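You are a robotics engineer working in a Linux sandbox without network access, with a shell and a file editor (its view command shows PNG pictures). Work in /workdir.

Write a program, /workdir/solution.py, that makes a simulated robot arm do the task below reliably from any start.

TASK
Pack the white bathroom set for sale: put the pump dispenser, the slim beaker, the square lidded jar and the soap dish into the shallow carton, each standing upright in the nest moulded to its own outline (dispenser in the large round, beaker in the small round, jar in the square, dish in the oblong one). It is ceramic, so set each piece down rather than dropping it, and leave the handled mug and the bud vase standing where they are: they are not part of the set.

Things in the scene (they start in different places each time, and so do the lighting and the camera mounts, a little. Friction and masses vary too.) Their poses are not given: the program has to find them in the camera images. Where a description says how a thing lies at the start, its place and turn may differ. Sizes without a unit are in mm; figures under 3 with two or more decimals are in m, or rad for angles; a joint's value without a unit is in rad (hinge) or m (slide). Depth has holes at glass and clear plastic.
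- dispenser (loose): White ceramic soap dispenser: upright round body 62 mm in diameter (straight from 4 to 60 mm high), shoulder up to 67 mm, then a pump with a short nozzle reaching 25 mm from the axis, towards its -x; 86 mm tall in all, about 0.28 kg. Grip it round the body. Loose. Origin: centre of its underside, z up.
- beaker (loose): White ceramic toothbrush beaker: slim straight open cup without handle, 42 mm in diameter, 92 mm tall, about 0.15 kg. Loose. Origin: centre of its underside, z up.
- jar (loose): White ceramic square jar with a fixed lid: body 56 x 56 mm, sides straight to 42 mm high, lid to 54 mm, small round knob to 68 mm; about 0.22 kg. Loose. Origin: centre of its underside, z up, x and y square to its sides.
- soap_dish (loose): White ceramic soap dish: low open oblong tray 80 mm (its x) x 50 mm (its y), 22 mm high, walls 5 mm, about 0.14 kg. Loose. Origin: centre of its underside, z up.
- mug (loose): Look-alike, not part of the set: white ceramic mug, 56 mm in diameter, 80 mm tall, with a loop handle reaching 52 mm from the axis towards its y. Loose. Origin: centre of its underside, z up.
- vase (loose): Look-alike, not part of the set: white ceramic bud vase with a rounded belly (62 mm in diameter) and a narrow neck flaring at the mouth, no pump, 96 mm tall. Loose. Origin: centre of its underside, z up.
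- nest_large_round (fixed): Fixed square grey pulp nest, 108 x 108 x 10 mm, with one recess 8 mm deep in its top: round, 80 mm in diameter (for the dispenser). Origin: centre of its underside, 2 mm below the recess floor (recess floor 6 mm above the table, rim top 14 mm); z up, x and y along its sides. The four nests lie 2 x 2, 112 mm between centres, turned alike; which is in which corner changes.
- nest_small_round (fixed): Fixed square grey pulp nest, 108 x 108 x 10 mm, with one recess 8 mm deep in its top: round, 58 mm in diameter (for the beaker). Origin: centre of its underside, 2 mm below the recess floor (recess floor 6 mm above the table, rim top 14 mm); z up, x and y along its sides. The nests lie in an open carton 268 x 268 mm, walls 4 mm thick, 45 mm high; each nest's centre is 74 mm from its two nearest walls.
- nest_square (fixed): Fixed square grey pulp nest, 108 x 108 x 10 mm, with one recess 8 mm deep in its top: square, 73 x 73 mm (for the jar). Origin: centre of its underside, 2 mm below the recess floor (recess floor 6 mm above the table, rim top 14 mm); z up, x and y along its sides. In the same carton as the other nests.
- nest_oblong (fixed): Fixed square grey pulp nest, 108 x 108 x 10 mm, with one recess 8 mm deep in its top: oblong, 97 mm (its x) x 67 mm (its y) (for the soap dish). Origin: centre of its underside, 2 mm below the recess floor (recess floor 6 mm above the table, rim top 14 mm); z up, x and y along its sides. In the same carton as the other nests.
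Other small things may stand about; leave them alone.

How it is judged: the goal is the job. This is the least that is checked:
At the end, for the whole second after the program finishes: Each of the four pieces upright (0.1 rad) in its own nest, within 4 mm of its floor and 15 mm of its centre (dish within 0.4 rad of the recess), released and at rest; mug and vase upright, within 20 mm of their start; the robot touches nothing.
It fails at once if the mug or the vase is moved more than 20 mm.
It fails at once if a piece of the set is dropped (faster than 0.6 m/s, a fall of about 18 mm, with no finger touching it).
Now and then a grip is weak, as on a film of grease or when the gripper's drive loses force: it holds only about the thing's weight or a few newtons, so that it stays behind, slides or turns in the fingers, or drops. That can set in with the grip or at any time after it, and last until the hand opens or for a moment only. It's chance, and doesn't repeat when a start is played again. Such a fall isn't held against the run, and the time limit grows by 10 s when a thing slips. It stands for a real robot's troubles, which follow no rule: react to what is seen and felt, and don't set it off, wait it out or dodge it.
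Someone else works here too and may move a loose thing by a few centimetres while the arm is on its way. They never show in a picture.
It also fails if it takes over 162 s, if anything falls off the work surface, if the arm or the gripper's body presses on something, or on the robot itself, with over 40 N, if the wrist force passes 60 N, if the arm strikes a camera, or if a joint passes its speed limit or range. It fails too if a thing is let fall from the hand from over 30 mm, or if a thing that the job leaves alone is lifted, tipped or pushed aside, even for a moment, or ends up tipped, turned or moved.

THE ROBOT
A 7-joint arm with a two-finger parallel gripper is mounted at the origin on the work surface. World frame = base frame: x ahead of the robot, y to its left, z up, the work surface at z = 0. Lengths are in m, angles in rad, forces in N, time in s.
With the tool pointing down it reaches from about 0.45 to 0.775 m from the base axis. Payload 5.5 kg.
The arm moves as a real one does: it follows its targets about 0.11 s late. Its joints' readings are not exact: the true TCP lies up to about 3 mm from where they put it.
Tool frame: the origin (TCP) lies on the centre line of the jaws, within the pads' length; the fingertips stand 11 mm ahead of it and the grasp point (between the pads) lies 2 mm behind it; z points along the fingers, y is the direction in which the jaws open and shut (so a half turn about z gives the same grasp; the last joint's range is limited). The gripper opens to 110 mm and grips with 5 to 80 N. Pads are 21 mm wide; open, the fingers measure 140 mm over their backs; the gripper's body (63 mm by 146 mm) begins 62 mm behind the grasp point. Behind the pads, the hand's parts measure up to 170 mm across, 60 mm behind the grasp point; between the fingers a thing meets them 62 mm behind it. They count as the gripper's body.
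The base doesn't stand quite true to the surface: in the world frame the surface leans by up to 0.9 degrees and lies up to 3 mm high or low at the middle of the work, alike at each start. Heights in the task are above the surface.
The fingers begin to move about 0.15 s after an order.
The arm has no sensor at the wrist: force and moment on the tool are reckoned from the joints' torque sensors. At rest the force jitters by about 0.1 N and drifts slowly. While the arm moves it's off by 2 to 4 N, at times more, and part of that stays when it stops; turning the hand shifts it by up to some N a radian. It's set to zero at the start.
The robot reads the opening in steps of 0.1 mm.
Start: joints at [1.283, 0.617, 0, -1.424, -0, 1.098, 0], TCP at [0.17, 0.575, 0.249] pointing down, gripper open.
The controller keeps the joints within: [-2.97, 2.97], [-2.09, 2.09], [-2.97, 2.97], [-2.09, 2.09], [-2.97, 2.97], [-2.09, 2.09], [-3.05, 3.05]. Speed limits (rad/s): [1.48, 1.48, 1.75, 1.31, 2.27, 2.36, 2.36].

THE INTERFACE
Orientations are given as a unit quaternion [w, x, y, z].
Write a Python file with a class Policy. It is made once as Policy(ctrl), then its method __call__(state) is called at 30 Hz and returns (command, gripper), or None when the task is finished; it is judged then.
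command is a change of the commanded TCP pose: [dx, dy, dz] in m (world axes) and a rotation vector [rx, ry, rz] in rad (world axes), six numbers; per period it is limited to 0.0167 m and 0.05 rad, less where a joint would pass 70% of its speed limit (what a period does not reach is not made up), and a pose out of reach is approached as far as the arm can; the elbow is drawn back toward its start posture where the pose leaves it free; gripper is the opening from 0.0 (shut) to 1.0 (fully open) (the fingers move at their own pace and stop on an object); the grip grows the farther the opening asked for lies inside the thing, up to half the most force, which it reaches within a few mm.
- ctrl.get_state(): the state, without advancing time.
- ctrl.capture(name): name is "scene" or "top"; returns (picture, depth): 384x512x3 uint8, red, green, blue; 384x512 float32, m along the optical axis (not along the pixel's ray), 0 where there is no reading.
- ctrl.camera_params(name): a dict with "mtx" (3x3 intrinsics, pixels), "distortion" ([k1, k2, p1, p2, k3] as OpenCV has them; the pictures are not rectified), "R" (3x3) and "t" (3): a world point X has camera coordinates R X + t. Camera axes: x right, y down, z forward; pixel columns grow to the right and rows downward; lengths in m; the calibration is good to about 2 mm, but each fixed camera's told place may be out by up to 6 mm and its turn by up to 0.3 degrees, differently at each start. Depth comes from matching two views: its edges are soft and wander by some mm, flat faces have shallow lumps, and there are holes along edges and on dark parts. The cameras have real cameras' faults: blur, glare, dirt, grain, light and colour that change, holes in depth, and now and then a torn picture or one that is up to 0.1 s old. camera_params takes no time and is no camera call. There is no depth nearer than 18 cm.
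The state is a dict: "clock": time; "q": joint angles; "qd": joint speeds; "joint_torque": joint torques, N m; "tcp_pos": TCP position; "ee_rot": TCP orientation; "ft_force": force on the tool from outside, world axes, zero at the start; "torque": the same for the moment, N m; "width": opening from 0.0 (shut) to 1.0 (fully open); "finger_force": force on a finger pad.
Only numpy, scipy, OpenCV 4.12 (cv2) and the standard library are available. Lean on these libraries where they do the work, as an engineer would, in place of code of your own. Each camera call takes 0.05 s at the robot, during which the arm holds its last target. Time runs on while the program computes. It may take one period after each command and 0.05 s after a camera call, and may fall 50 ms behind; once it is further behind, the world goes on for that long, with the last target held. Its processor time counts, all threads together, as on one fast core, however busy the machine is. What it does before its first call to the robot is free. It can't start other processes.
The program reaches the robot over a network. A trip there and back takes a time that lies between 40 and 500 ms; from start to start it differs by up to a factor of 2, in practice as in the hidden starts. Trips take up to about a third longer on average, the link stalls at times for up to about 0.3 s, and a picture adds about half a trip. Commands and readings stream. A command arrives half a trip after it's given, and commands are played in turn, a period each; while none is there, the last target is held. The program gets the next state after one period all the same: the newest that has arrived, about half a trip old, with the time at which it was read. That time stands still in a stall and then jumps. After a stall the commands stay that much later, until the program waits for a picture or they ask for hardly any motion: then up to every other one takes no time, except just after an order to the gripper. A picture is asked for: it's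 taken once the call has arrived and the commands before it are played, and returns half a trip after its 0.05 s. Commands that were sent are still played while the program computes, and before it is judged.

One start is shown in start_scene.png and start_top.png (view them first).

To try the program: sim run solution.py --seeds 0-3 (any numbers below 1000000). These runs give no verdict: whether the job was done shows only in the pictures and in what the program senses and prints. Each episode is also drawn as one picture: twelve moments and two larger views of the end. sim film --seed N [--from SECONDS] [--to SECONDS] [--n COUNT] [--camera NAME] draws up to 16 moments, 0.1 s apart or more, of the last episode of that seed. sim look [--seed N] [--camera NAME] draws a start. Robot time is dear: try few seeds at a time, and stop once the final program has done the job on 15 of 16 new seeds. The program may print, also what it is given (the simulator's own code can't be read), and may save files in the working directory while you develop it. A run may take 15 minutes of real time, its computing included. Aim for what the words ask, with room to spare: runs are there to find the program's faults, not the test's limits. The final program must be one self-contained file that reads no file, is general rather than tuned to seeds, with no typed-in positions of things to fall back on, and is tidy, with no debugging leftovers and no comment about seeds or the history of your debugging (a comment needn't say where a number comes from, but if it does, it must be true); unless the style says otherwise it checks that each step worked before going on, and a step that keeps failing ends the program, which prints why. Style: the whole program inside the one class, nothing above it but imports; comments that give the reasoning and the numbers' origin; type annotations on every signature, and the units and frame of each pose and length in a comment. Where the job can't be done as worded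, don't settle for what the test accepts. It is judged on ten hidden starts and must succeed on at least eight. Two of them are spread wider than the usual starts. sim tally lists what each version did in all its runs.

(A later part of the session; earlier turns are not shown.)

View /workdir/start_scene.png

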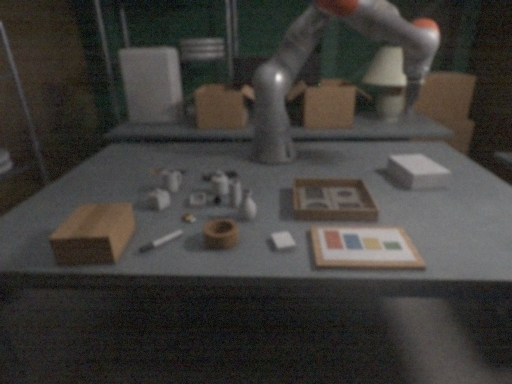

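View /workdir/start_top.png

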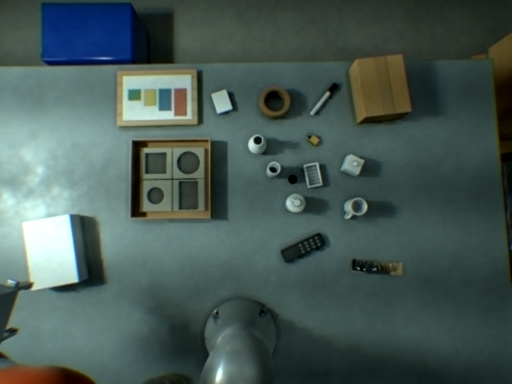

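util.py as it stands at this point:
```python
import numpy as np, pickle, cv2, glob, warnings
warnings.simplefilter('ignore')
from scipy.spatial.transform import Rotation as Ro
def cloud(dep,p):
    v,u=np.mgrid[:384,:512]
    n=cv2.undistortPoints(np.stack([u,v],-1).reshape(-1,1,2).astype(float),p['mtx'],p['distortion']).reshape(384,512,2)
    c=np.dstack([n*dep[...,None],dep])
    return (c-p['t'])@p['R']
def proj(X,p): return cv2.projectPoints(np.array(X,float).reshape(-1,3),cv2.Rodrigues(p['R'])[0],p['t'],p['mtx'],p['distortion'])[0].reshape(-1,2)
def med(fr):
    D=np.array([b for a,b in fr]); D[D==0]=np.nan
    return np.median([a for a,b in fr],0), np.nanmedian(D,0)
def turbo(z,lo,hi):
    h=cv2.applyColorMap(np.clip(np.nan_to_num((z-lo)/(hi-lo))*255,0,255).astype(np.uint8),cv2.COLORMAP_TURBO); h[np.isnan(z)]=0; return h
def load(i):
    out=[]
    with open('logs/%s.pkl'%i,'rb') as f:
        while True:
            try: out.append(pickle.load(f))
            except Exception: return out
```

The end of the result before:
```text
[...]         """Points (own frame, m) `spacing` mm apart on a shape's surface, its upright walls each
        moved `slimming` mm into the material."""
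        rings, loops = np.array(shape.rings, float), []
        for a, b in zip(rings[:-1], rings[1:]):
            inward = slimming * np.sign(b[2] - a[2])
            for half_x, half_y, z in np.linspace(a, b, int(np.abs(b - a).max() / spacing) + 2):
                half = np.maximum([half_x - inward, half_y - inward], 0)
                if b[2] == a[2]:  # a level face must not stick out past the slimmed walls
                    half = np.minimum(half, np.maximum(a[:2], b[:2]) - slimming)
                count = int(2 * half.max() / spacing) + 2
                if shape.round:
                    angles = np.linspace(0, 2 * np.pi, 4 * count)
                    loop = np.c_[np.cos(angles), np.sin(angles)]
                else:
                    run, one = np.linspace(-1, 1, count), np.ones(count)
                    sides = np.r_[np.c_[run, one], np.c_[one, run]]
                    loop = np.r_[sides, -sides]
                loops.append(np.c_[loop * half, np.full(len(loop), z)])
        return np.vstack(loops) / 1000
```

```bash
cd /workdir && md5sum solution.py && time sim run solution.py --seeds 100-103
```

```text
ab3ce578e1aa8c9894b1ef1e092c877e  solution.py
seed 100: ran (85.65 s, 1.44 s of it while the program computed)
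  peaks (forces smoothed over 0.04 s; joint_speed as a share of its limit): {'wrist_N': 23.81, 'joint_speed': 0.69}
  printed:
    jar: it slipped from the fingers; looking again
    all seen seated at 83.0 s; mm to the recess: soap_dish 5.4, jar 7.6, dispenser 8.0, beaker 5.8
seed 101: ran (75.14 s, 0.94 s of it while the program computed)
  peaks (forces smoothed over 0.04 s; joint_speed as a share of its limit): {'wrist_N': 21.41, 'joint_speed': 0.51}
  printed:
    all seen seated at 72.5 s; mm to the recess: soap_dish 6.6, jar 7.0, dispenser 5.8, beaker 4.7
seed 102: ran (92.12 s, 0.99 s of it while the program computed)
  peaks (forces smoothed over 0.04 s; joint_speed as a share of its limit): {'wrist_N': 33.77, 'joint_speed': 0.65}; upsets: ['dispenser was moved 26 mm at 8.0 s']
  printed:
    jar: something was moved; looking again
    all seen seated at 89.3 s; mm to the recess: soap_dish 4.8, jar 5.2, dispenser 6.6, beaker 3.8
seed 103: ran (89.93 s, 1.01 s of it while the program computed)
  peaks (forces smoothed over 0.04 s; joint_speed as a share of its limit): {'wrist_N': 33.06, 'joint_speed': 0.59}; upsets: ['dispenser was moved 18 mm at 8.7 s']
  printed:
    soap_dish: something was moved; looking again
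    all seen seated at 86.8 s; mm to the recess: soap_dish 6.9, jar 4.5, dispenser 4.8, beaker 3.5
seed 100 drawn, picture: /workdir/pics/film_65_100.png
seed 101 drawn, picture: /workdir/pics/film_65_101.png
seed 102 drawn, picture: /workdir/pics/film_65_102.png
seed 103 drawn, picture: /workdir/pics/film_65_103.png
4 run

real	1m56.185s
user	0m0.034s
sys	0m0.011s
```

View /workdir/pics/film_65_100.png

View /workdir/pics/film_65_103.png

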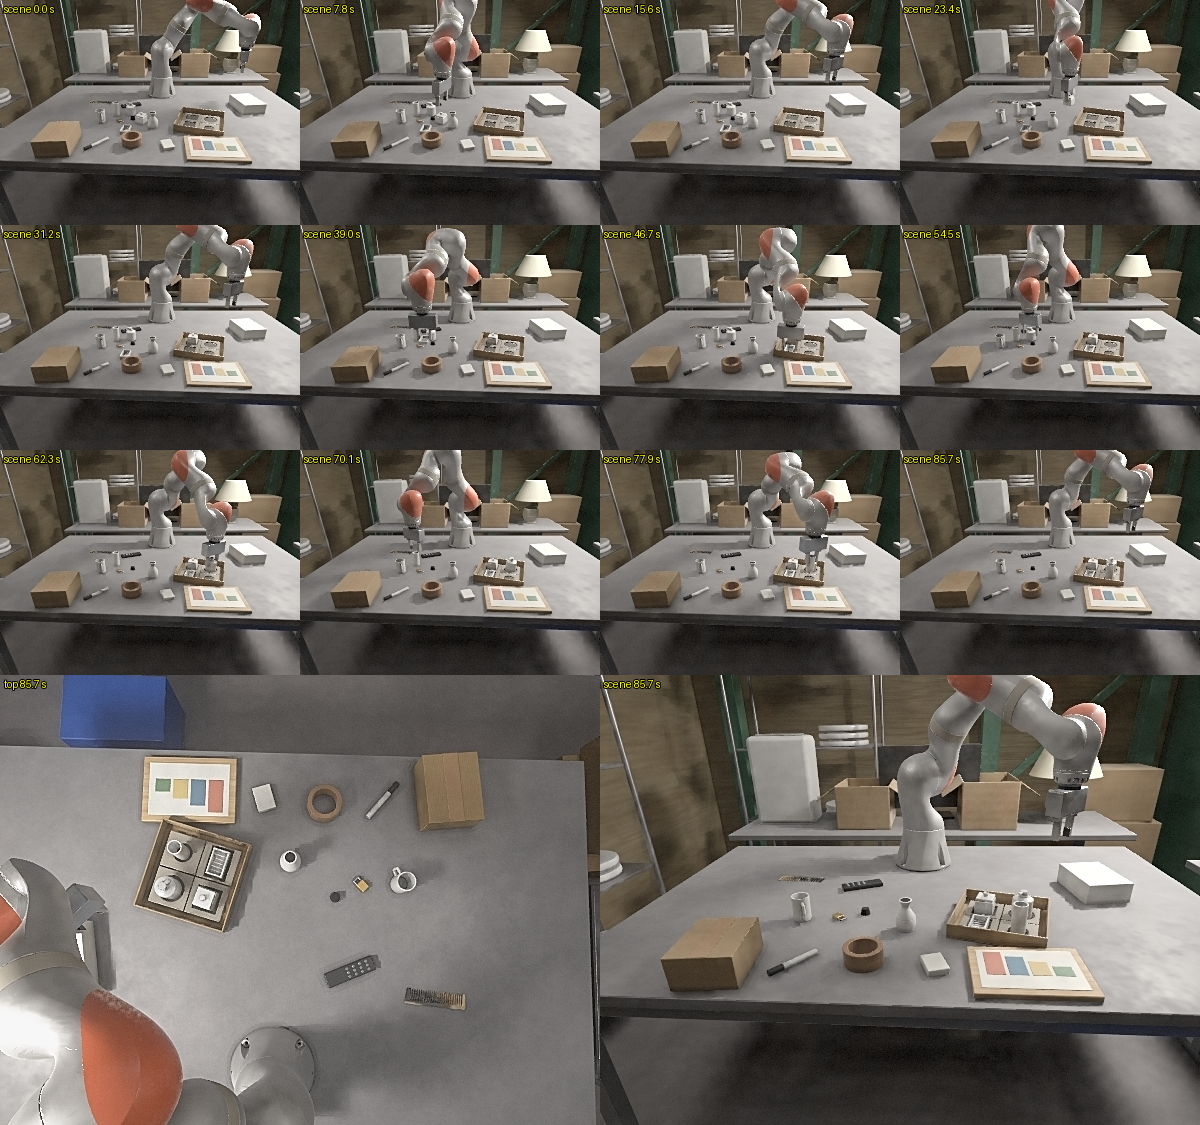

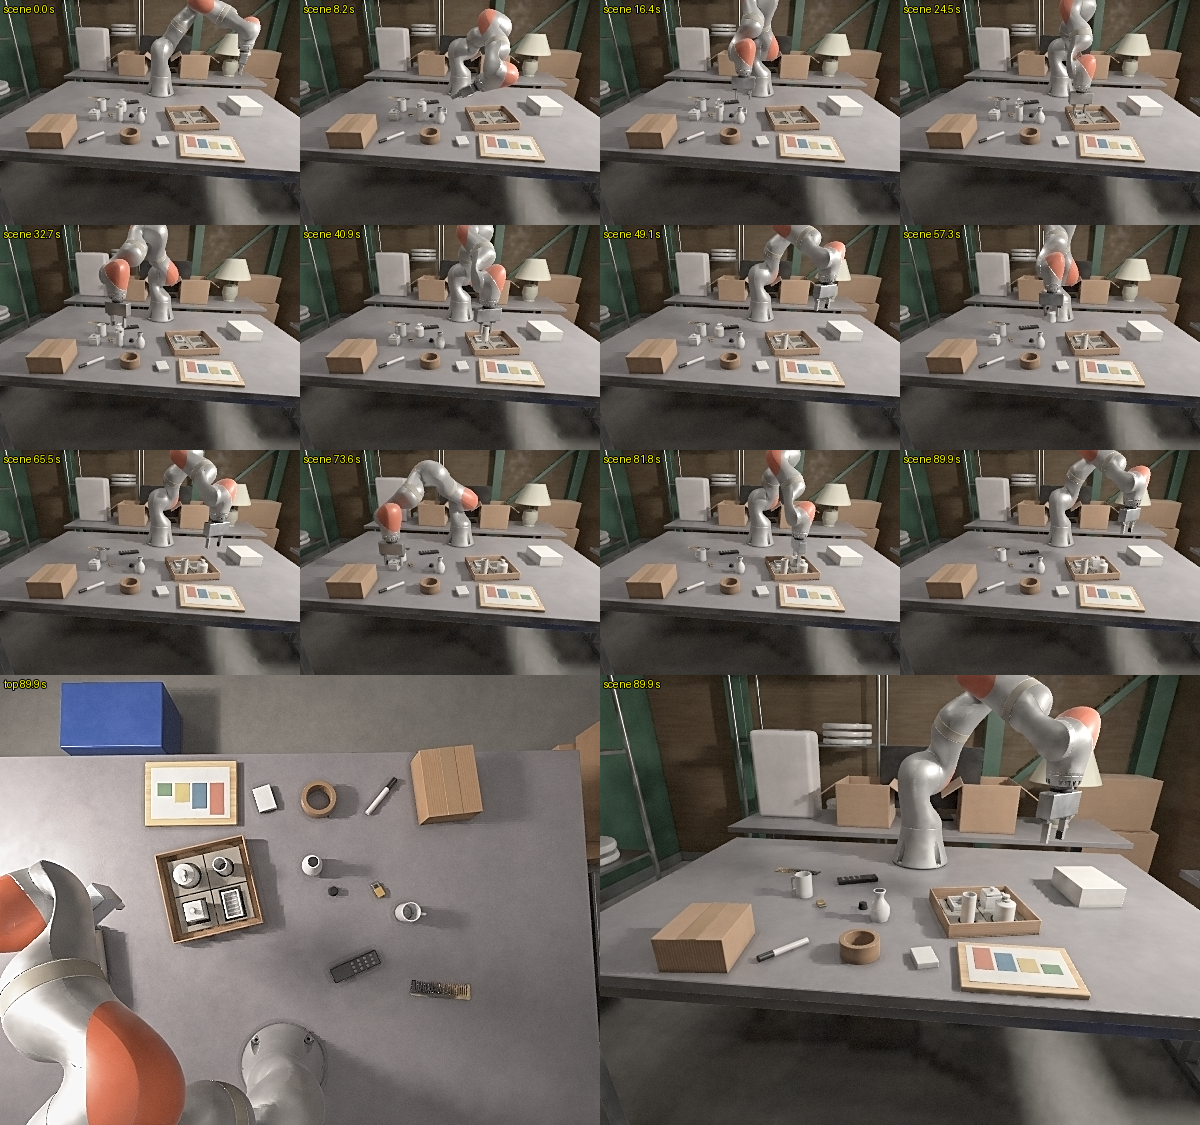

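```bash
cd /workdir && sim run solution.py --seeds 104-109
```

```text
seed 104: ran (84.42 s, 1.38 s of it while the program computed)
  peaks (forces smoothed over 0.04 s; joint_speed as a share of its limit): {'wrist_N': 27.6, 'joint_speed': 0.54}
  printed:
    all seen seated at 81.4 s; mm to the recess: soap_dish 6.0, jar 6.7, dispenser 5.1, beaker 5.0
seed 105: ran (107.72 s, 1.85 s of it while the program computed)
  peaks (forces smoothed over 0.04 s; joint_speed as a share of its limit): {'wrist_N': 31.11, 'joint_speed': 0.62}; upsets: ['dispenser was moved 29 mm at 7.3 s']
  printed:
    soap_dish: something was moved; looking again
    beaker: the jaws did not close firmly on it; looking again
    beaker: it slipped from the fingers; looking again
    all seen seated at 105.1 s; mm to the recess: soap_dish 3.5, jar 6.8, dispenser 8.5, beaker 4.5
seed 106: ran (81.17 s, 0.77 s of it while the program computed)
  peaks (forces smoothed over 0.04 s; joint_speed as a share of its limit): {'wrist_N': 39.08, 'joint_speed': 0.57}
  printed:
    all seen seated at 78.4 s; mm to the recess: soap_dish 5.6, jar 5.6, dispenser 8.0, beaker 6.2
seed 107: ran (84.78 s, 1.23 s of it while the program computed)
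  peaks (forces smoothed over 0.04 s; joint_speed as a share of its limit): {'wrist_N': 35.72, 'joint_speed': 0.54}
  printed:
    dispenser: it slipped from the fingers; looking again
    all seen seated at 82.2 s; mm to the recess: soap_dish 7.9, jar 5.7, dispenser 7.4, beaker 5.9
seed 108: ran (86.57 s, 1.03 s of it while the program computed)
  peaks (forces smoothed over 0.04 s; joint_speed as a share of its limit): {'wrist_N': 34.05, 'joint_speed': 0.63}; upsets: ['dispenser was moved 27 mm at 4.8 s']
  printed:
    dispenser: something was moved; looking again
    all seen seated at 83.9 s; mm to the recess: soap_dish 5.9, jar 5.7, dispenser 7.9, beaker 6.0
seed 109: ran (95.91 s, 1.02 s of it while the program computed)
  peaks (forces smoothed over 0.04 s; joint_speed as a share of its limit): {'wrist_N': 33.03, 'joint_speed': 0.53}
  printed:
    soap_dish: it slipped from the fingers; looking again
    all seen seated at 92.8 s; mm to the recess: soap_dish 6.7, jar 6.9, dispenser 6.4, beaker 4.2
seed 104 drawn, picture: /workdir/pics/film_71_104.png
seed 105 drawn, picture: /workdir/pics/film_71_105.png
seed 106 drawn, picture: /workdir/pics/film_71_106.png
seed 107 drawn, picture: /workdir/pics/film_71_107.png
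seed 108 drawn, picture: /workdir/pics/film_71_108.png
seed 109 drawn, picture: /workdir/pics/film_71_109.png
6 run
```

View /workdir/pics/film_71_105.png

```bash
cd /workdir && sim tally | tail -40
```

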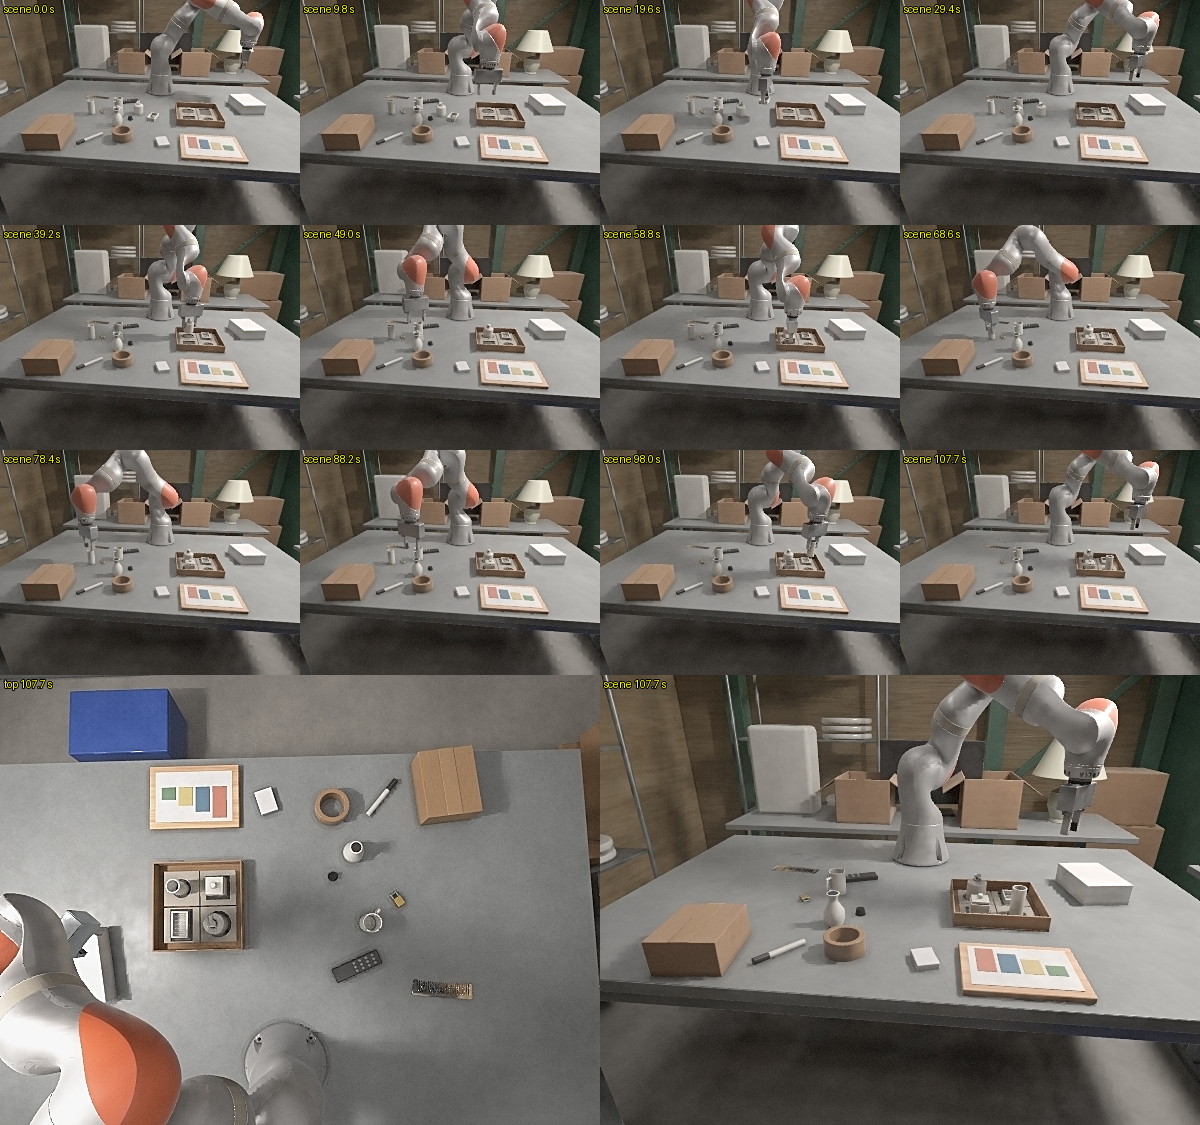

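```text
versions 1-3: 6 runs
version 4, probe2.py: 4 runs, on seeds 4-7; peak wrist force 4 N, highest fall 0 mm, largest shift of a thing to be left alone 0 mm
version 5, grab.py: 12 runs, on seeds 8-19; peak wrist force 0 N, highest fall 0 mm, largest shift of a thing to be left alone 0 mm
version 6, dev.py: 4 runs, on seeds 0-3; peak wrist force 61 N, highest fall 0 mm, largest shift of a thing to be left alone 0 mm
version 7, dev.py: 4 runs, on seeds 0-3; peak wrist force 3 N, highest fall 0 mm, largest shift of a thing to be left alone 0 mm
version 8, dev.py: 4 runs, on seeds 0-3; peak wrist force 5 N, highest fall 0 mm, largest shift of a thing to be left alone 0 mm
version 9, dev.py: 4 runs, on seeds 0-3; peak wrist force 34 N, highest fall 0 mm, largest shift of a thing to be left alone 0 mm
version 10, dev.py: 8 runs, on seeds 4-11; peak wrist force 38 N, highest fall 0 mm, largest shift of a thing to be left alone 0 mm
version 11, devi.py: 4 runs, on seeds 0-3; peak wrist force 46 N, highest fall 74 mm, largest shift of a thing to be left alone 0 mm
version 12, devi.py: 4 runs, on seeds 3-6; peak wrist force 36 N, highest fall 0 mm, largest shift of a thing to be left alone 0 mm
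version 13, devi.py: 4 runs, on seeds 3-6; peak wrist force 34 N, highest fall 76 mm, largest shift of a thing to be left alone 10 mm
version 14, devi.py: 3 runs, on seeds 12-14; peak wrist force 33 N, highest fall 92 mm, largest shift of a thing to be left alone 53 mm
version 15, solution.py as it stands: 10 runs, on seeds 100-109; peak wrist force 39 N, highest fall 0 mm, largest shift of a thing to be left alone 0 mm
```

```bash
cd /workdir && ls -t pics | head -30; ls -t logs | head -10; cat inj.py; cat tr.py | head -30
```

```text
film_71_109.png
film_71_108.png
film_71_107.png
film_71_106.png
film_71_105.png
film_71_104.png
film_65_103.png
film_65_102.png
film_65_101.png
film_65_100.png
film_61_14.png
film_61_13.png
film_61_12.png
p.png
part_0_5.png
film_58_6.png
film_58_5.png
film_58_4.png
film_58_3.png
film_54_6.png
film_54_5.png
film_54_4.png
film_54_3.png
film_50_3.png
film_50_2.png
film_50_1.png
film_50_0.png
film_46_11.png
film_46_10.png
film_46_9.png
492464.pkl
353743.pkl
396014.pkl
642604.pkl
537566.pkl
709903.pkl
772399.pkl
a632697.pkl
a709903.pkl
741610.pkl

_Dev=Policy
class Policy(_Dev):
    def __init__(s,c):
        _Dev.__init__(s,c); s.done=set(); s.rng=np.random.default_rng(s.rec.id); s.vict={'jar','soap_dish'}
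    def _transfer(s,n,a,b):
        s.n=n; s.k=int(s.rng.integers(10,32))
        return (yield from _Dev._transfer(s,n,a,b))
    def _follow(s,path,att,v):
        g=_Dev._follow(s,path,att,v); k=0
        while True:
            try: c=next(g)
            except StopIteration as e: return e.value
            k+=1
            if s.holding and v==s.CARRY_SPEED and s.n in s.vict and s.n not in s.done and k==s.k: s.done.add(s.n); s.opening=s.state['width']*.11+.002; s.say('DROP',s.n,s.target.round(3))
            yield c
from util import *
import sys
np.set_printoptions(precision=2,suppress=True,linewidth=200)
L=load(sys.argv[1]); a,b,k=float(sys.argv[2]),float(sys.argv[3]),int(sys.argv[4]); i=0
for r in L:
    if r[0]=='st' and a<r[1]['clock']<b:
        s=r[1]; i+=1
        if i%k==0: print('%.2f'%s['clock'],(r[2]*1e3).round(1),(s['tcp_pos']*1e3).round(1),s['q'] if len(sys.argv)>5 else '','F',s['ft_force'],'o %.2f w %.2f ff %.1f'%(r[3]*1e3,s['width']*110,s['finger_force']))
    if r[0]=='say' and a<r[1]<b: print(r)
```

```bash
cd /workdir && cat > cmp.py <<'E'
from util import *
import sys,cv2
rows=[]
for i in sys.argv[1:]:
    L=load(i); print(i,[ (round(r[1],1),)+tuple(str(x) for x in r[2:]) for r in L if r[0]=='say' and 'DROP' in str(r)])
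    print(set(r[0] for r in L))
    caps=[r for r in L if r[0]=='cap']
    print(len(caps), [type(x) for x in caps[0]])
E
cat devtail.py | head -60; python3 cmp.py 492464 353743 396014
```

```text


import pickle as _pk
_Base = Policy
class _Rec:
    def __init__(s, c): s.c=c; s.f=None
    def put(s,*a):
        _pk.dump(a,s.f); s.f.flush()
    def camera_params(s,n):
        p=s.c.camera_params(n)
        if s.f is None:
            s.id=int(abs(p['t'][0])*1e7); s.f=open('/workdir/logs/%d.pkl'%s.id,'wb'); print('log',s.id)
        s.put('par',n,p); return p
    def get_state(s): return s.c.get_state()
    def capture(s,n):
        r=s.c.capture(n); s.put('cap',n,np.rint(r[1]*1e4).clip(0,65535).astype(np.uint16)); return r
class Policy(_Base):
    def __init__(s,ctrl):
        s.rec=_Rec(ctrl); s.prev={}; s.buf=[]; _Base.__init__(s,s.rec)
    def say(s,*a): print('%6.1f'%s.state['clock'],*a); s.rec.put('say',s.state['clock'],' '.join(map(str,a)))
    def __call__(s,st):
        r=_Base.__call__(s,st); s.rec.put('st',st,s.target.copy(),s.opening); return r
    def _calibrate(s):
        e=s.eye['top'].copy(); yield from _Base._calibrate(s); s.say('calib',((e-s.eye['top'])*1e3).round(1))
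    def _survey(s,d):
        _Base._survey(s,d); o=''
        for n in s.SHAPES:
            if n=='carton': continue
            if n not in s.things: o+=' MISSING '+n; continue
            f=s.things[n]
            if f.model!=n: o+=' LYING %s %s base %.1f mis %.2f'%(n,f.pose.round(3),f.base*1e3,f.misfit); s.prev[n]=f.pose; continue
            if n in s.nests and s._over_carton(f.pose[:2]):
                if n not in s.prev or np.linalg.norm(f.pose[:2]-s.prev[n][:2])>.003: o+=' [%s off %s yaw %.2f play %.1f base %.1f mis %.2f]'%(n,((f.pose-s.nests[n])[:2]*1e3).round(1),s._wrap(f.pose[2]-s.nests[n][2],s.SHAPES[n].period or 1e-6),s._play(n)*1e3,f.base*1e3,f.misfit)
            elif n in s.prev and np.linalg.norm(f.pose[:2]-s.prev[n][:2])>.003: o+=' MOVED %s %s mis %.2f'%(n,((f.pose-s.prev[n])[:2]*1e3).round(1),f.misfit)
            s.prev[n]=f.pose
        s.say('look',o); s.rec.put('survey',{n:tuple(f[1:4]) for n,f in s.things.items()},s.nests,s.eye,s.plane)
    def _scene_changed(s):
        r=_Base._scene_changed(s)
        if r: s.say('CHANGED at z %.3f'%s.target[2])
        return r
    def _close(s,w):
        r=yield from _Base._close(s,w); s.say(' grip w %.1f cmd %.1f F %.1f r %.3f'%(s.state['width']*110,s.opening*1e3,s.state['finger_force'],np.hypot(*s.target[:2])),r); return r
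    def _set_down(s,name,pl):
        z=s._world(pl.tcp[:2],pl.tcp[2])[2]; t=s.state['clock']; f=s.state['ft_force'][2]
        r=yield from _Base._set_down(s,name,pl); s.say(' set %s dz %.1f dF %.1f Ff %.1f took %.1f'%(name,(s.target[2]-z)*1e3,s.state['ft_force'][2]-f,s.state['finger_force'],s.state['clock']-t),r); return r
    def _transfer(s,n,a,b):
        s.say('go',n,'merit %.1f/%.1f lean %.2f open %.0f shift %.0f'%(a.merit*1e3,b.merit*1e3,a.lean,a.opening*1e3,a.shift*1e3),a.tcp.round(3)); return (yield from _Base._transfer(s,n,a,b))
    def _move(s,g,*a,**k):
        s.nf=0; r=yield from _Base._move(s,g,*a,**k)
        if s.nf>1: s.say('  RESYNC',s.nf,g.round(3))
        return r
    def _follow(s,*a):
        s.nf=getattr(s,'nf',0)+1; r=yield from _Base._follow(s,*a)
        if not r: s.say('  LOST at',s.state['tcp_pos'].round(3))
        return r
    def _upside_down(s):
        r=_Base._upside_down(s)
        cloud = s._cloud("top", s._depth("top", 3)).reshape(-1, 3); end=s.target[2]-s._world(s.target[:2],0.)[2]+.03
        m=np.linalg.norm(s._trace(cloud,end)[:,:2]-s.target[:2],axis=1)<.011
        s.say('  upside',r,m.sum(),np.percentile(cloud[m,2]-end,[10,50,90]).round(3)); return r
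492464 [(33.0, 'DROP jar [ 0.581 -0.13   0.163]'), (83.7, 'DROP soap_dish [ 0.428 -0.385  0.143]')]
{'survey', 'say', 'cap', 'st', 'par'}
83 [<class 'str'>, <class 'str'>, <class 'numpy.ndarray'>]
353743 [(59.8, 'DROP soap_dish [ 0.435 -0.133  0.091]'), (89.5, 'DROP jar [ 0.422 -0.289  0.11 ]')]
{'survey', 'say', 'cap', 'st', 'par'}
82 [<class 'str'>, <class 'str'>, <class 'numpy.ndarray'>]
396014 [(31.6, 'DROP soap_dish [ 0.67  -0.112  0.092]'), (61.0, 'DROP jar [ 0.459 -0.034  0.148]')]
{'survey', 'say', 'cap', 'st', 'par'}
73 [<class 'str'>, <class 'str'>, <class 'numpy.ndarray'>]
```

```bash
cd /workdir && python3 - <<'E'
from util import *
for i in ('492464','353743','396014'):
    print(i)
    for r in load(i):
        if r[0]=='say': print('  %.1f'%r[1],r[2][:200])
import cv2, numpy as np
rows=[]
for s in (12,13,14):
    im=cv2.imread(f'pics/film_61_{s}.png')
    a=cv2.resize(im[75:165,40:240],None,fx=3,fy=3,interpolation=cv2.INTER_CUBIC)
    b=cv2.resize(im[675+150:675+330,600+80:600+480],None,fx=1.5,fy=1.5,interpolation=cv2.INTER_CUBIC)
    rows.append(np.hstack([a,b]))
cv2.imwrite('pics/p.png',np.vstack(rows))
E
```

View /workdir/pics/p.png

```text
492464
  5.9 calib [-2.2  5.7 -0.8]
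  5.9 look 
  5.9 go beaker merit 16.2/15.0 lean 0.00 open 66 shift 0 [ 0.488 -0.136  0.062]
  12.8  grip w 41.3 cmd 39.5 F 40.0 r 0.507 True
  21.1  set beaker dz -1.6 dF 5.1 Ff 18.7 took 4.4 True
  23.4 look  [beaker off [0.9 1.7] yaw 0.00 play 6.1 base 9.1 mis 0.12]
  23.4 go jar merit 16.4/14.7 lean 0.00 open 80 shift 0 [ 0.549 -0.227  0.04 ]
  31.0  grip w 55.6 cmd 53.5 F 40.0 r 0.594 True
  33.0 DROP jar [ 0.581 -0.13   0.163]
  33.4   LOST at [ 0.583 -0.122  0.163]
  35.8 look  LYING jar [0.646 0.005 2.243] base -0.0 mis 0.10
  35.8 go jar merit 10.1/14.5 lean -0.79 open 80 shift 0 [0.646 0.005 0.031]
  43.4  grip w 55.6 cmd 53.5 F 39.9 r 0.646 True
  52.3  set jar dz 0.2 dF 5.2 Ff 14.8 took 4.0 True
  54.9 look  [jar off [ 3.9 -0.2] yaw -0.04 play 3.5 base 6.2 mis 0.08]
  54.9 go dispenser merit 16.5/14.9 lean 0.00 open 86 shift 0 [ 0.501 -0.348  0.046]
  62.1  grip w 61.1 cmd 59.5 F 40.0 r 0.610 True
  71.0  set dispenser dz -1.4 dF 3.7 Ff 15.4 took 4.3 True
  73.5 look  [dispenser off [0.9 0.5] yaw 0.00 play 7.9 base 4.2 mis 0.08]
  73.5 go soap_dish merit 16.0/14.8 lean 0.00 open 74 shift 0 [ 0.421 -0.472  0.024]
  81.8  grip w 49.5 cmd 47.5 F 40.0 r 0.632 True
  83.7 DROP soap_dish [ 0.428 -0.385  0.143]
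  84.0   LOST at [ 0.428 -0.379  0.143]
  86.9 look  MOVED soap_dish [ 13.5 136.7] mis 0.25
  86.9 go soap_dish merit 16.2/14.9 lean 0.00 open 74 shift 0 [ 0.435 -0.335  0.024]
  94.6  grip w 49.6 cmd 47.5 F 22.4 r 0.549 False
  98.3 look 
  98.3 go soap_dish merit 16.2/14.9 lean 0.00 open 74 shift 0 [ 0.437 -0.335  0.024]
  106.1  grip w 49.5 cmd 47.5 F 39.8 r 0.551 True
  116.0  set soap_dish dz -2.8 dF 6.7 Ff 18.5 took 4.8 True
  118.7 look  [soap_dish off [4.1 1.2] yaw 0.01 play 4.5 base 6.2 mis 0.29]
353743
  6.0 calib [3.  5.3 5.4]
  6.0 look 
  6.0 go beaker merit 16.5/15.0 lean 0.00 open 66 shift 0 [ 0.453 -0.091  0.062]
  9.9 CHANGED at z 0.137
  12.4 look  MOVED dispenser [-17.5 -26. ] mis 0.10
  12.4 go beaker merit 16.5/15.0 lean 0.00 open 66 shift 0 [ 0.453 -0.091  0.062]
  19.7  grip w 40.6 cmd 39.5 F 40.0 r 0.462 True
  28.8  set beaker dz -2.4 dF 4.6 Ff 14.9 took 5.2 True
  31.0 look  [beaker off [-2.  -2.2] yaw 0.00 play 5.1 base 3.3 mis 0.14]
  31.0 go dispenser merit 16.5/14.9 lean 0.00 open 86 shift 0 [ 0.558 -0.244  0.046]
  38.5  grip w 61.2 cmd 59.5 F 40.0 r 0.609 True
  48.0  set dispenser dz -1.8 dF 3.8 Ff 16.2 took 5.4 True
  50.5 look  [dispenser off [1.3 1. ] yaw 0.00 play 7.3 base 6.1 mis 0.08]
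  50.5 go soap_dish merit 16.3/14.1 lean 0.00 open 74 shift 0 [ 0.43  -0.227  0.024]
  58.3  grip w 49.5 cmd 47.5 F 40.0 r 0.486 True
  59.8 DROP soap_dish [ 0.435 -0.133  0.091]
  60.1   LOST at [ 0.437 -0.126  0.091]
  62.9 look  MOVED soap_dish [ 24.4 124.7] mis 0.26
  62.9 go soap_dish merit 16.5/14.5 lean 0.00 open 74 shift 0 [ 0.454 -0.102  0.024]
  70.5  grip w 49.5 cmd 47.5 F 40.0 r 0.466 True
  77.5  set soap_dish dz -1.8 dF 11.8 Ff 14.3 took 4.0 True
  80.0 look  [soap_dish off [-2.   1.6] yaw -0.01 play 6.2 base 5.6 mis 0.27]
  80.0 go jar merit 16.1/14.9 lean 0.00 open 80 shift 0 [ 0.433 -0.369  0.04 ]
  88.0  grip w 55.7 cmd 53.5 F 39.7 r 0.569 True
  89.5 DROP jar [ 0.422 -0.289  0.11 ]
  89.9   LOST at [ 0.421 -0.277  0.11 ]
  93.1 look  MOVED jar [-57.5 150.5] mis 0.08
  93.1 go jar merit 16.0/14.9 lean 0.00 open 80 shift 0 [ 0.376 -0.218  0.04 ]
  101.3  grip w 55.6 cmd 53.5 F 40.0 r 0.435 True
  109.8  set jar dz -2.4 dF 6.4 Ff 13.0 took 4.3 True
  112.1 look  [jar off [ 2.  -2.3] yaw -0.04 play 5.1 base 6.6 mis 0.07]
396014
  5.7 calib [ 0.8  7.5 -4.6]
  5.7 look 
  5.7 go dispenser merit 16.1/15.0 lean 0.00 open 86 shift 0 [ 0.45  -0.105  0.046]
  12.0  grip w 61.2 cmd 59.5 F 40.0 r 0.462 True
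  20.0  set dispenser dz -0.9 dF 7.1 Ff 18.3 took 4.5 True
  22.4 look  [dispenser off [-0.2  3.5] yaw 0.00 play 5.5 base 7.1 mis 0.08]
  22.4 go soap_dish merit 15.8/13.8 lean 0.00 open 74 shift 0 [ 0.646 -0.153  0.024]
  30.1  grip w 49.5 cmd 47.5 F 40.0 r 0.664 True
  31.6 DROP soap_dish [ 0.67  -0.112  0.092]
  31.9   LOST at [ 0.671 -0.101  0.092]
  34.8 look  MOVED soap_dish [15.  60.6] mis 0.33
  34.8 go soap_dish merit 16.1/14.3 lean 0.00 open 74 shift 0 [ 0.661 -0.093  0.024]
  42.0  grip w 49.5 cmd 47.5 F 39.9 r 0.667 True
  48.9  set soap_dish dz -1.1 dF 7.8 Ff 15.8 took 4.0 True
  51.5 look  [soap_dish off [-1.8  0.9] yaw -0.04 play 5.6 base 5.8 mis 0.25]
  51.5 go jar merit 16.4/14.6 lean 0.00 open 80 shift 0 [ 0.432 -0.198  0.04 ]
  58.9  grip w 55.6 cmd 53.5 F 39.9 r 0.475 True
  61.0 DROP jar [ 0.459 -0.034  0.148]
  61.3   LOST at [ 0.46  -0.028  0.148]
  63.4 look  MOVED jar [ 62.4 182. ] mis 0.07
  63.4 go jar merit 11.3/14.9 lean 0.00 open 80 shift 0 [ 0.495 -0.016  0.04 ]
  70.5  grip w 55.7 cmd 53.5 F 39.7 r 0.495 True
  77.2  set jar dz -0.6 dF 3.6 Ff 19.0 took 4.1 True
  79.5 look  [jar off [-2.3 -0.1] yaw -0.03 play 5.5 base 7.6 mis 0.08]
  79.5 go beaker merit 16.4/15.0 lean 0.00 open 66 shift 0 [ 0.524 -0.327  0.062]
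  87.4  grip w 40.7 cmd 39.5 F 40.0 r 0.618 True
  97.0  set beaker dz -0.3 dF 4.1 Ff 15.9 took 4.8 True
  99.0 look  [beaker off [-5.1  0.2] yaw 0.00 play 2.9 base 6.2 mis 0.11]
```

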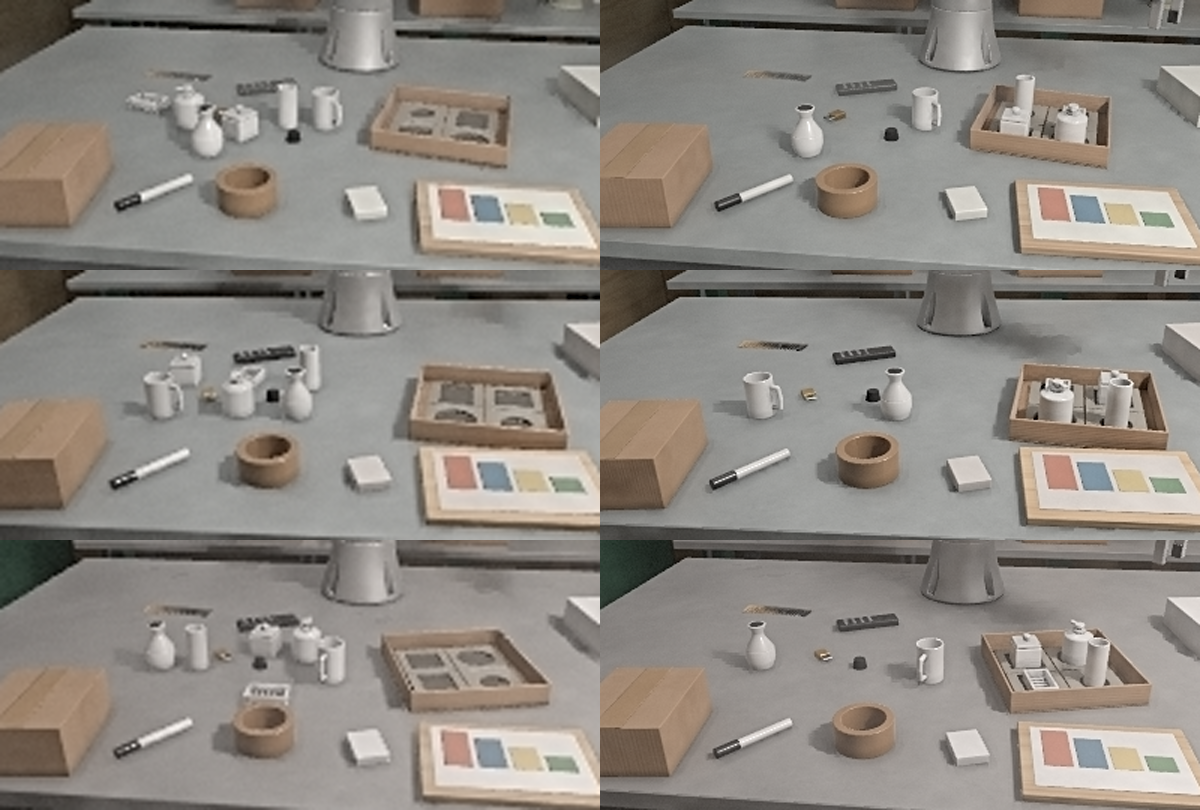

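```bash
cd /workdir && python3 - <<'E'
from util import *
import cv2, numpy as np
rows=[]
for i in ('492464','353743','396014'):
    L=load(i); tops=[]; cur=[]
    for r in L:
        if r[0]=='cap' and r[1]=='top': cur.append(r[2].astype(float)/1e4)
        if r[0]=='survey':
            c=cur[:4] if not tops else cur[-4:]
            s=np.array(c); s[s==0]=np.nan
            tops.append(np.nanmedian(s,0)); cur=[]
    ims=[]
    for d in tops[:8]:
        sub=d[130:300,200:420]
        yy,xx=np.mgrid[:sub.shape[0],:sub.shape[1]]
        ok=np.isfinite(sub); A=np.c_[xx[ok],yy[ok],np.ones(ok.sum())]; z=1/sub[ok]; k=np.ones(len(z),bool)
        for b in (.02,.008,.004,.003):
            p=np.linalg.lstsq(A[k],z[k],rcond=None)[0]; k=abs(A@p-z)<b
        h=1/(xx*p[0]+yy*p[1]+p[2])-sub
        ims.append(cv2.applyColorMap((np.nan_to_num(h)/.03*255).clip(0,255).astype(np.uint8),cv2.COLORMAP_TURBO))
    while len(ims)<8: ims.append(ims[0]*0)
    rows.append(np.hstack(ims))
cv2.imwrite('pics/p.png',np.vstack(rows))
E
```

View /workdir/pics/p.png

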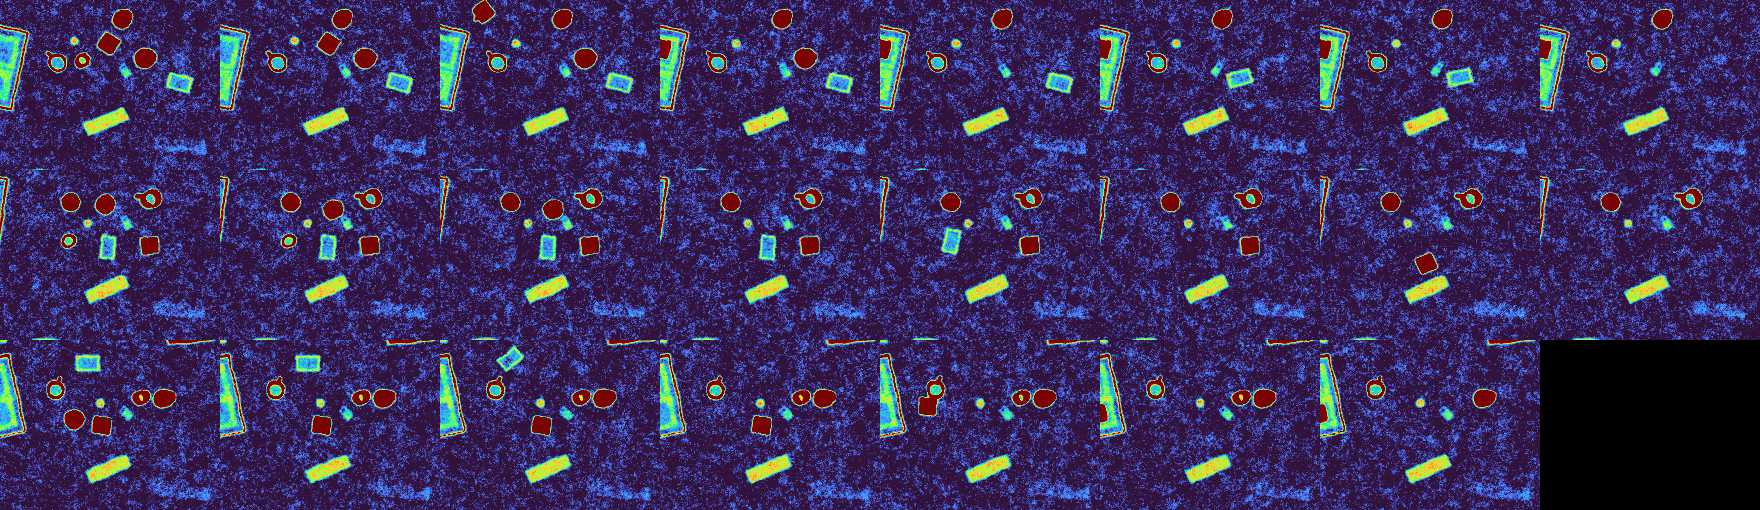

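```bash
cd /workdir && sim run solution.py --seeds 110-115; sim tally | tail -2
```

```text
seed 110: ran (79.88 s, 1.09 s of it while the program computed)
  peaks (forces smoothed over 0.04 s; joint_speed as a share of its limit): {'wrist_N': 34.17, 'joint_speed': 0.7}
  printed:
    all seen seated at 76.9 s; mm to the recess: soap_dish 7.2, jar 5.7, dispenser 7.8, beaker 6.5
seed 111: ran (76.68 s, 0.92 s of it while the program computed)
  peaks (forces smoothed over 0.04 s; joint_speed as a share of its limit): {'wrist_N': 32.26, 'joint_speed': 0.45}
  printed:
    all seen seated at 73.8 s; mm to the recess: soap_dish 7.1, jar 7.6, dispenser 8.2, beaker 6.5
seed 112: ran (79.23 s, 1.77 s of it while the program computed)
  peaks (forces smoothed over 0.04 s; joint_speed as a share of its limit): {'wrist_N': 22.54, 'joint_speed': 0.66}
  printed:
    all seen seated at 76.5 s; mm to the recess: soap_dish 6.1, jar 6.1, dispenser 8.3, beaker 7.1
seed 113: ran (82.16 s, 0.76 s of it while the program computed)
  peaks (forces smoothed over 0.04 s; joint_speed as a share of its limit): {'wrist_N': 36.28, 'joint_speed': 0.57}
  printed:
    all seen seated at 79.4 s; mm to the recess: soap_dish 6.5, jar 7.7, dispenser 7.6, beaker 7.3
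seed 114: ran (86.68 s, 1.08 s of it while the program computed)
  peaks (forces smoothed over 0.04 s; joint_speed as a share of its limit): {'wrist_N': 31.66, 'joint_speed': 0.56}
  printed:
    all seen seated at 83.5 s; mm to the recess: soap_dish 5.1, jar 5.4, dispenser 6.2, beaker 5.8
seed 115: ran (93.64 s, 1.0 s of it while the program computed)
  peaks (forces smoothed over 0.04 s; joint_speed as a share of its limit): {'wrist_N': 29.89, 'joint_speed': 0.59}
  printed:
    jar: the jaws did not close firmly on it; looking again
    all seen seated at 90.5 s; mm to the recess: soap_dish 5.7, jar 6.3, dispenser 8.2, beaker 7.3
seed 110 drawn, picture: /workdir/pics/film_77_110.png
seed 111 drawn, picture: /workdir/pics/film_77_111.png
seed 112 drawn, picture: /workdir/pics/film_77_112.png
seed 113 drawn, picture: /workdir/pics/film_77_113.png
seed 114 drawn, picture: /workdir/pics/film_77_114.png
seed 115 drawn, picture: /workdir/pics/film_77_115.png
6 run
version 14, devi.py: 3 runs, on seeds 12-14; peak wrist force 33 N, highest fall 92 mm, largest shift of a thing to be left alone 53 mm
version 15, solution.py as it stands: 16 runs, on seeds 100-115; peak wrist force 39 N, highest fall 0 mm, largest shift of a thing to be left alone 0 mm
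```

```bash
cd /workdir && python3 - <<'E'
import cv2, numpy as np, glob
t=[]
for s in range(100,116):
    im=cv2.imread(glob.glob(f'pics/film_*_{s}.png')[0])
    a=cv2.resize(im[675+115:675+325,110:470],None,fx=1.35,fy=1.35,interpolation=cv2.INTER_CUBIC)
    cv2.putText(a,str(s),(4,18),0,.6,(0,255,255),2); t.append(a)
cv2.imwrite('pics/p.png',np.vstack([np.hstack(t[i:i+4]) for i in range(0,16,4)]))
E
md5sum solution.py; grep -n -i -E "seed|debug|TODO|open\(" solution.py; python3 -m pyflakes solution.py 2>&1 | head -3
```

View /workdir/pics/p.png

```text
ab3ce578e1aa8c9894b1ef1e092c877e  solution.py
173:            todo = [n for n in self.RECESS if not self._seated(n)]
174:            if not todo:
179:                raise self.Failure(f"no time left for {', '.join(todo)}")
180:            plans = {n: self._plan(n) for n in todo
193:                    raise self.Failure("; ".join(self._hindrance(n, tries[n]) for n in todo))
```

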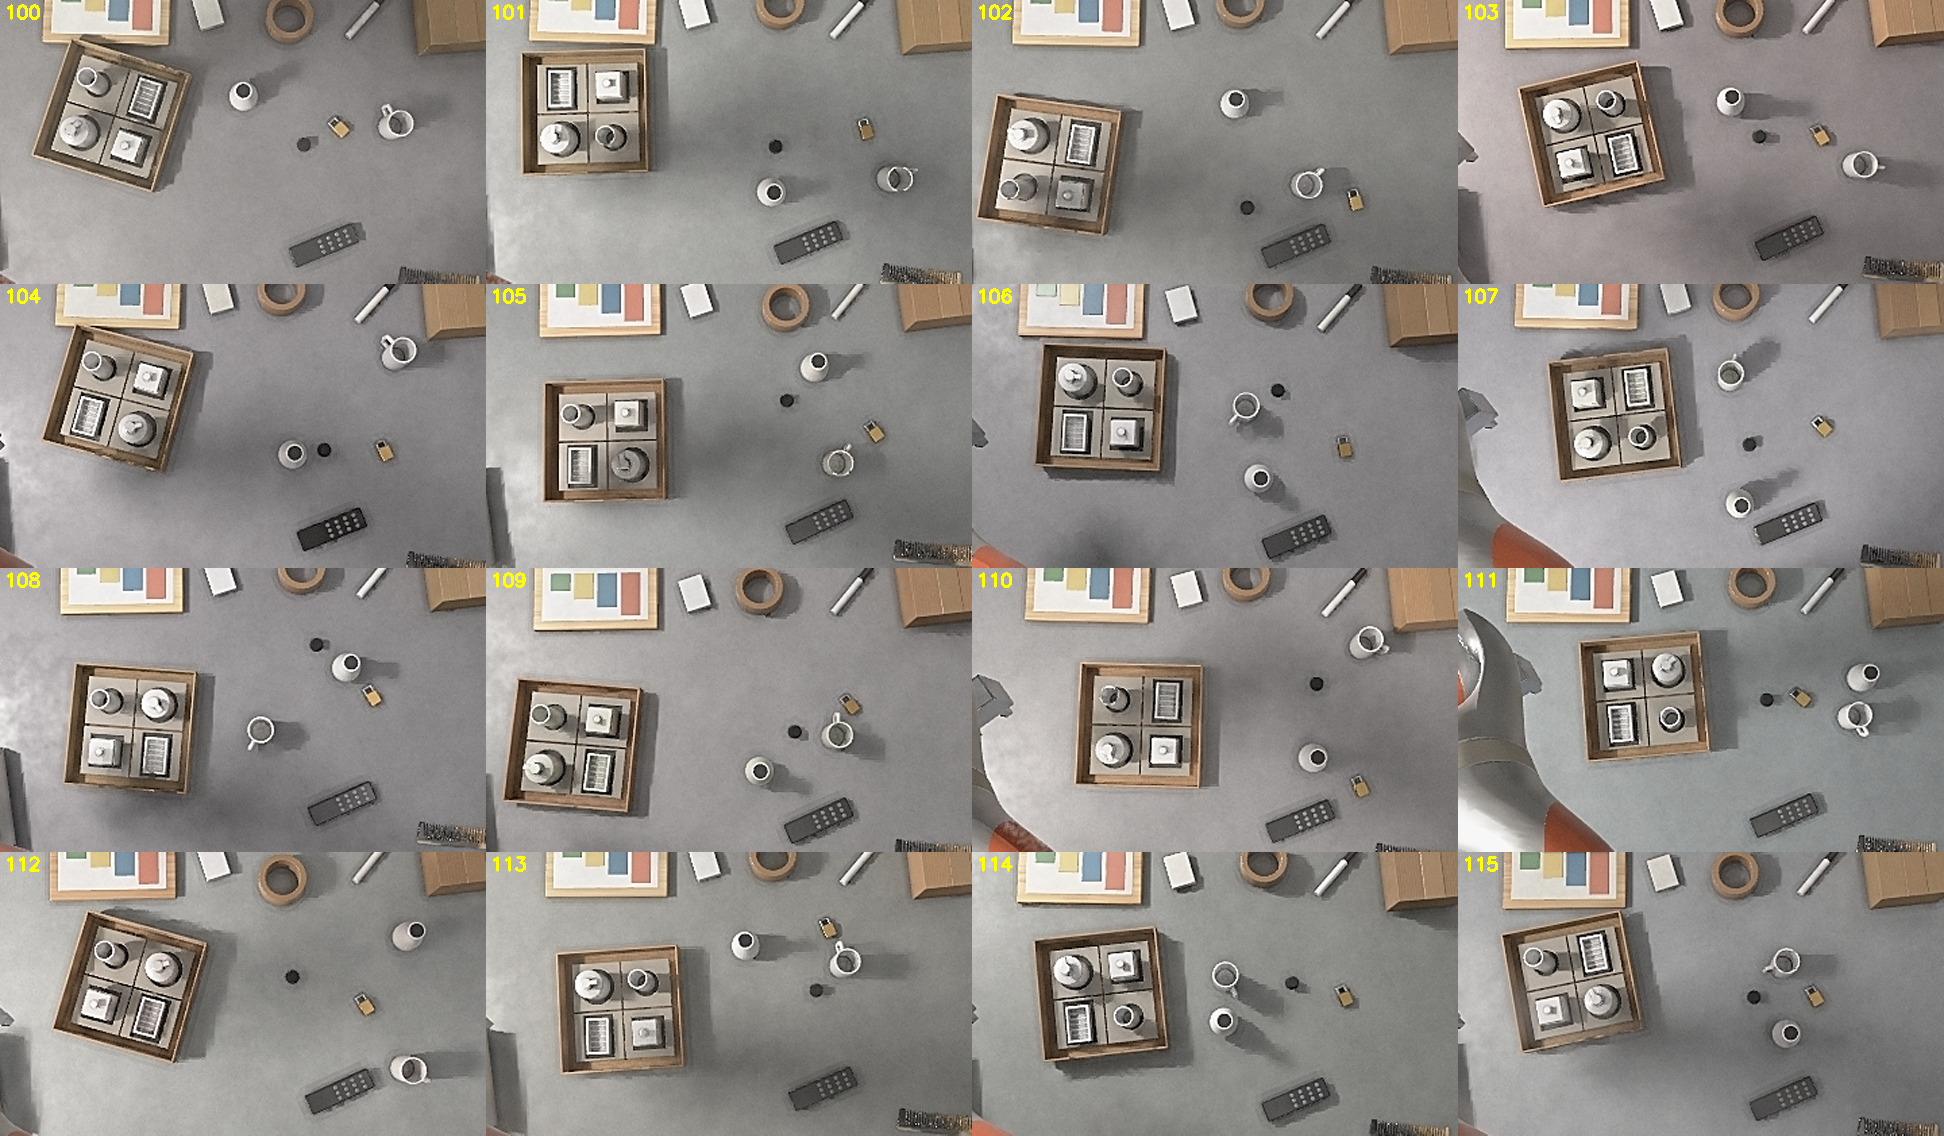

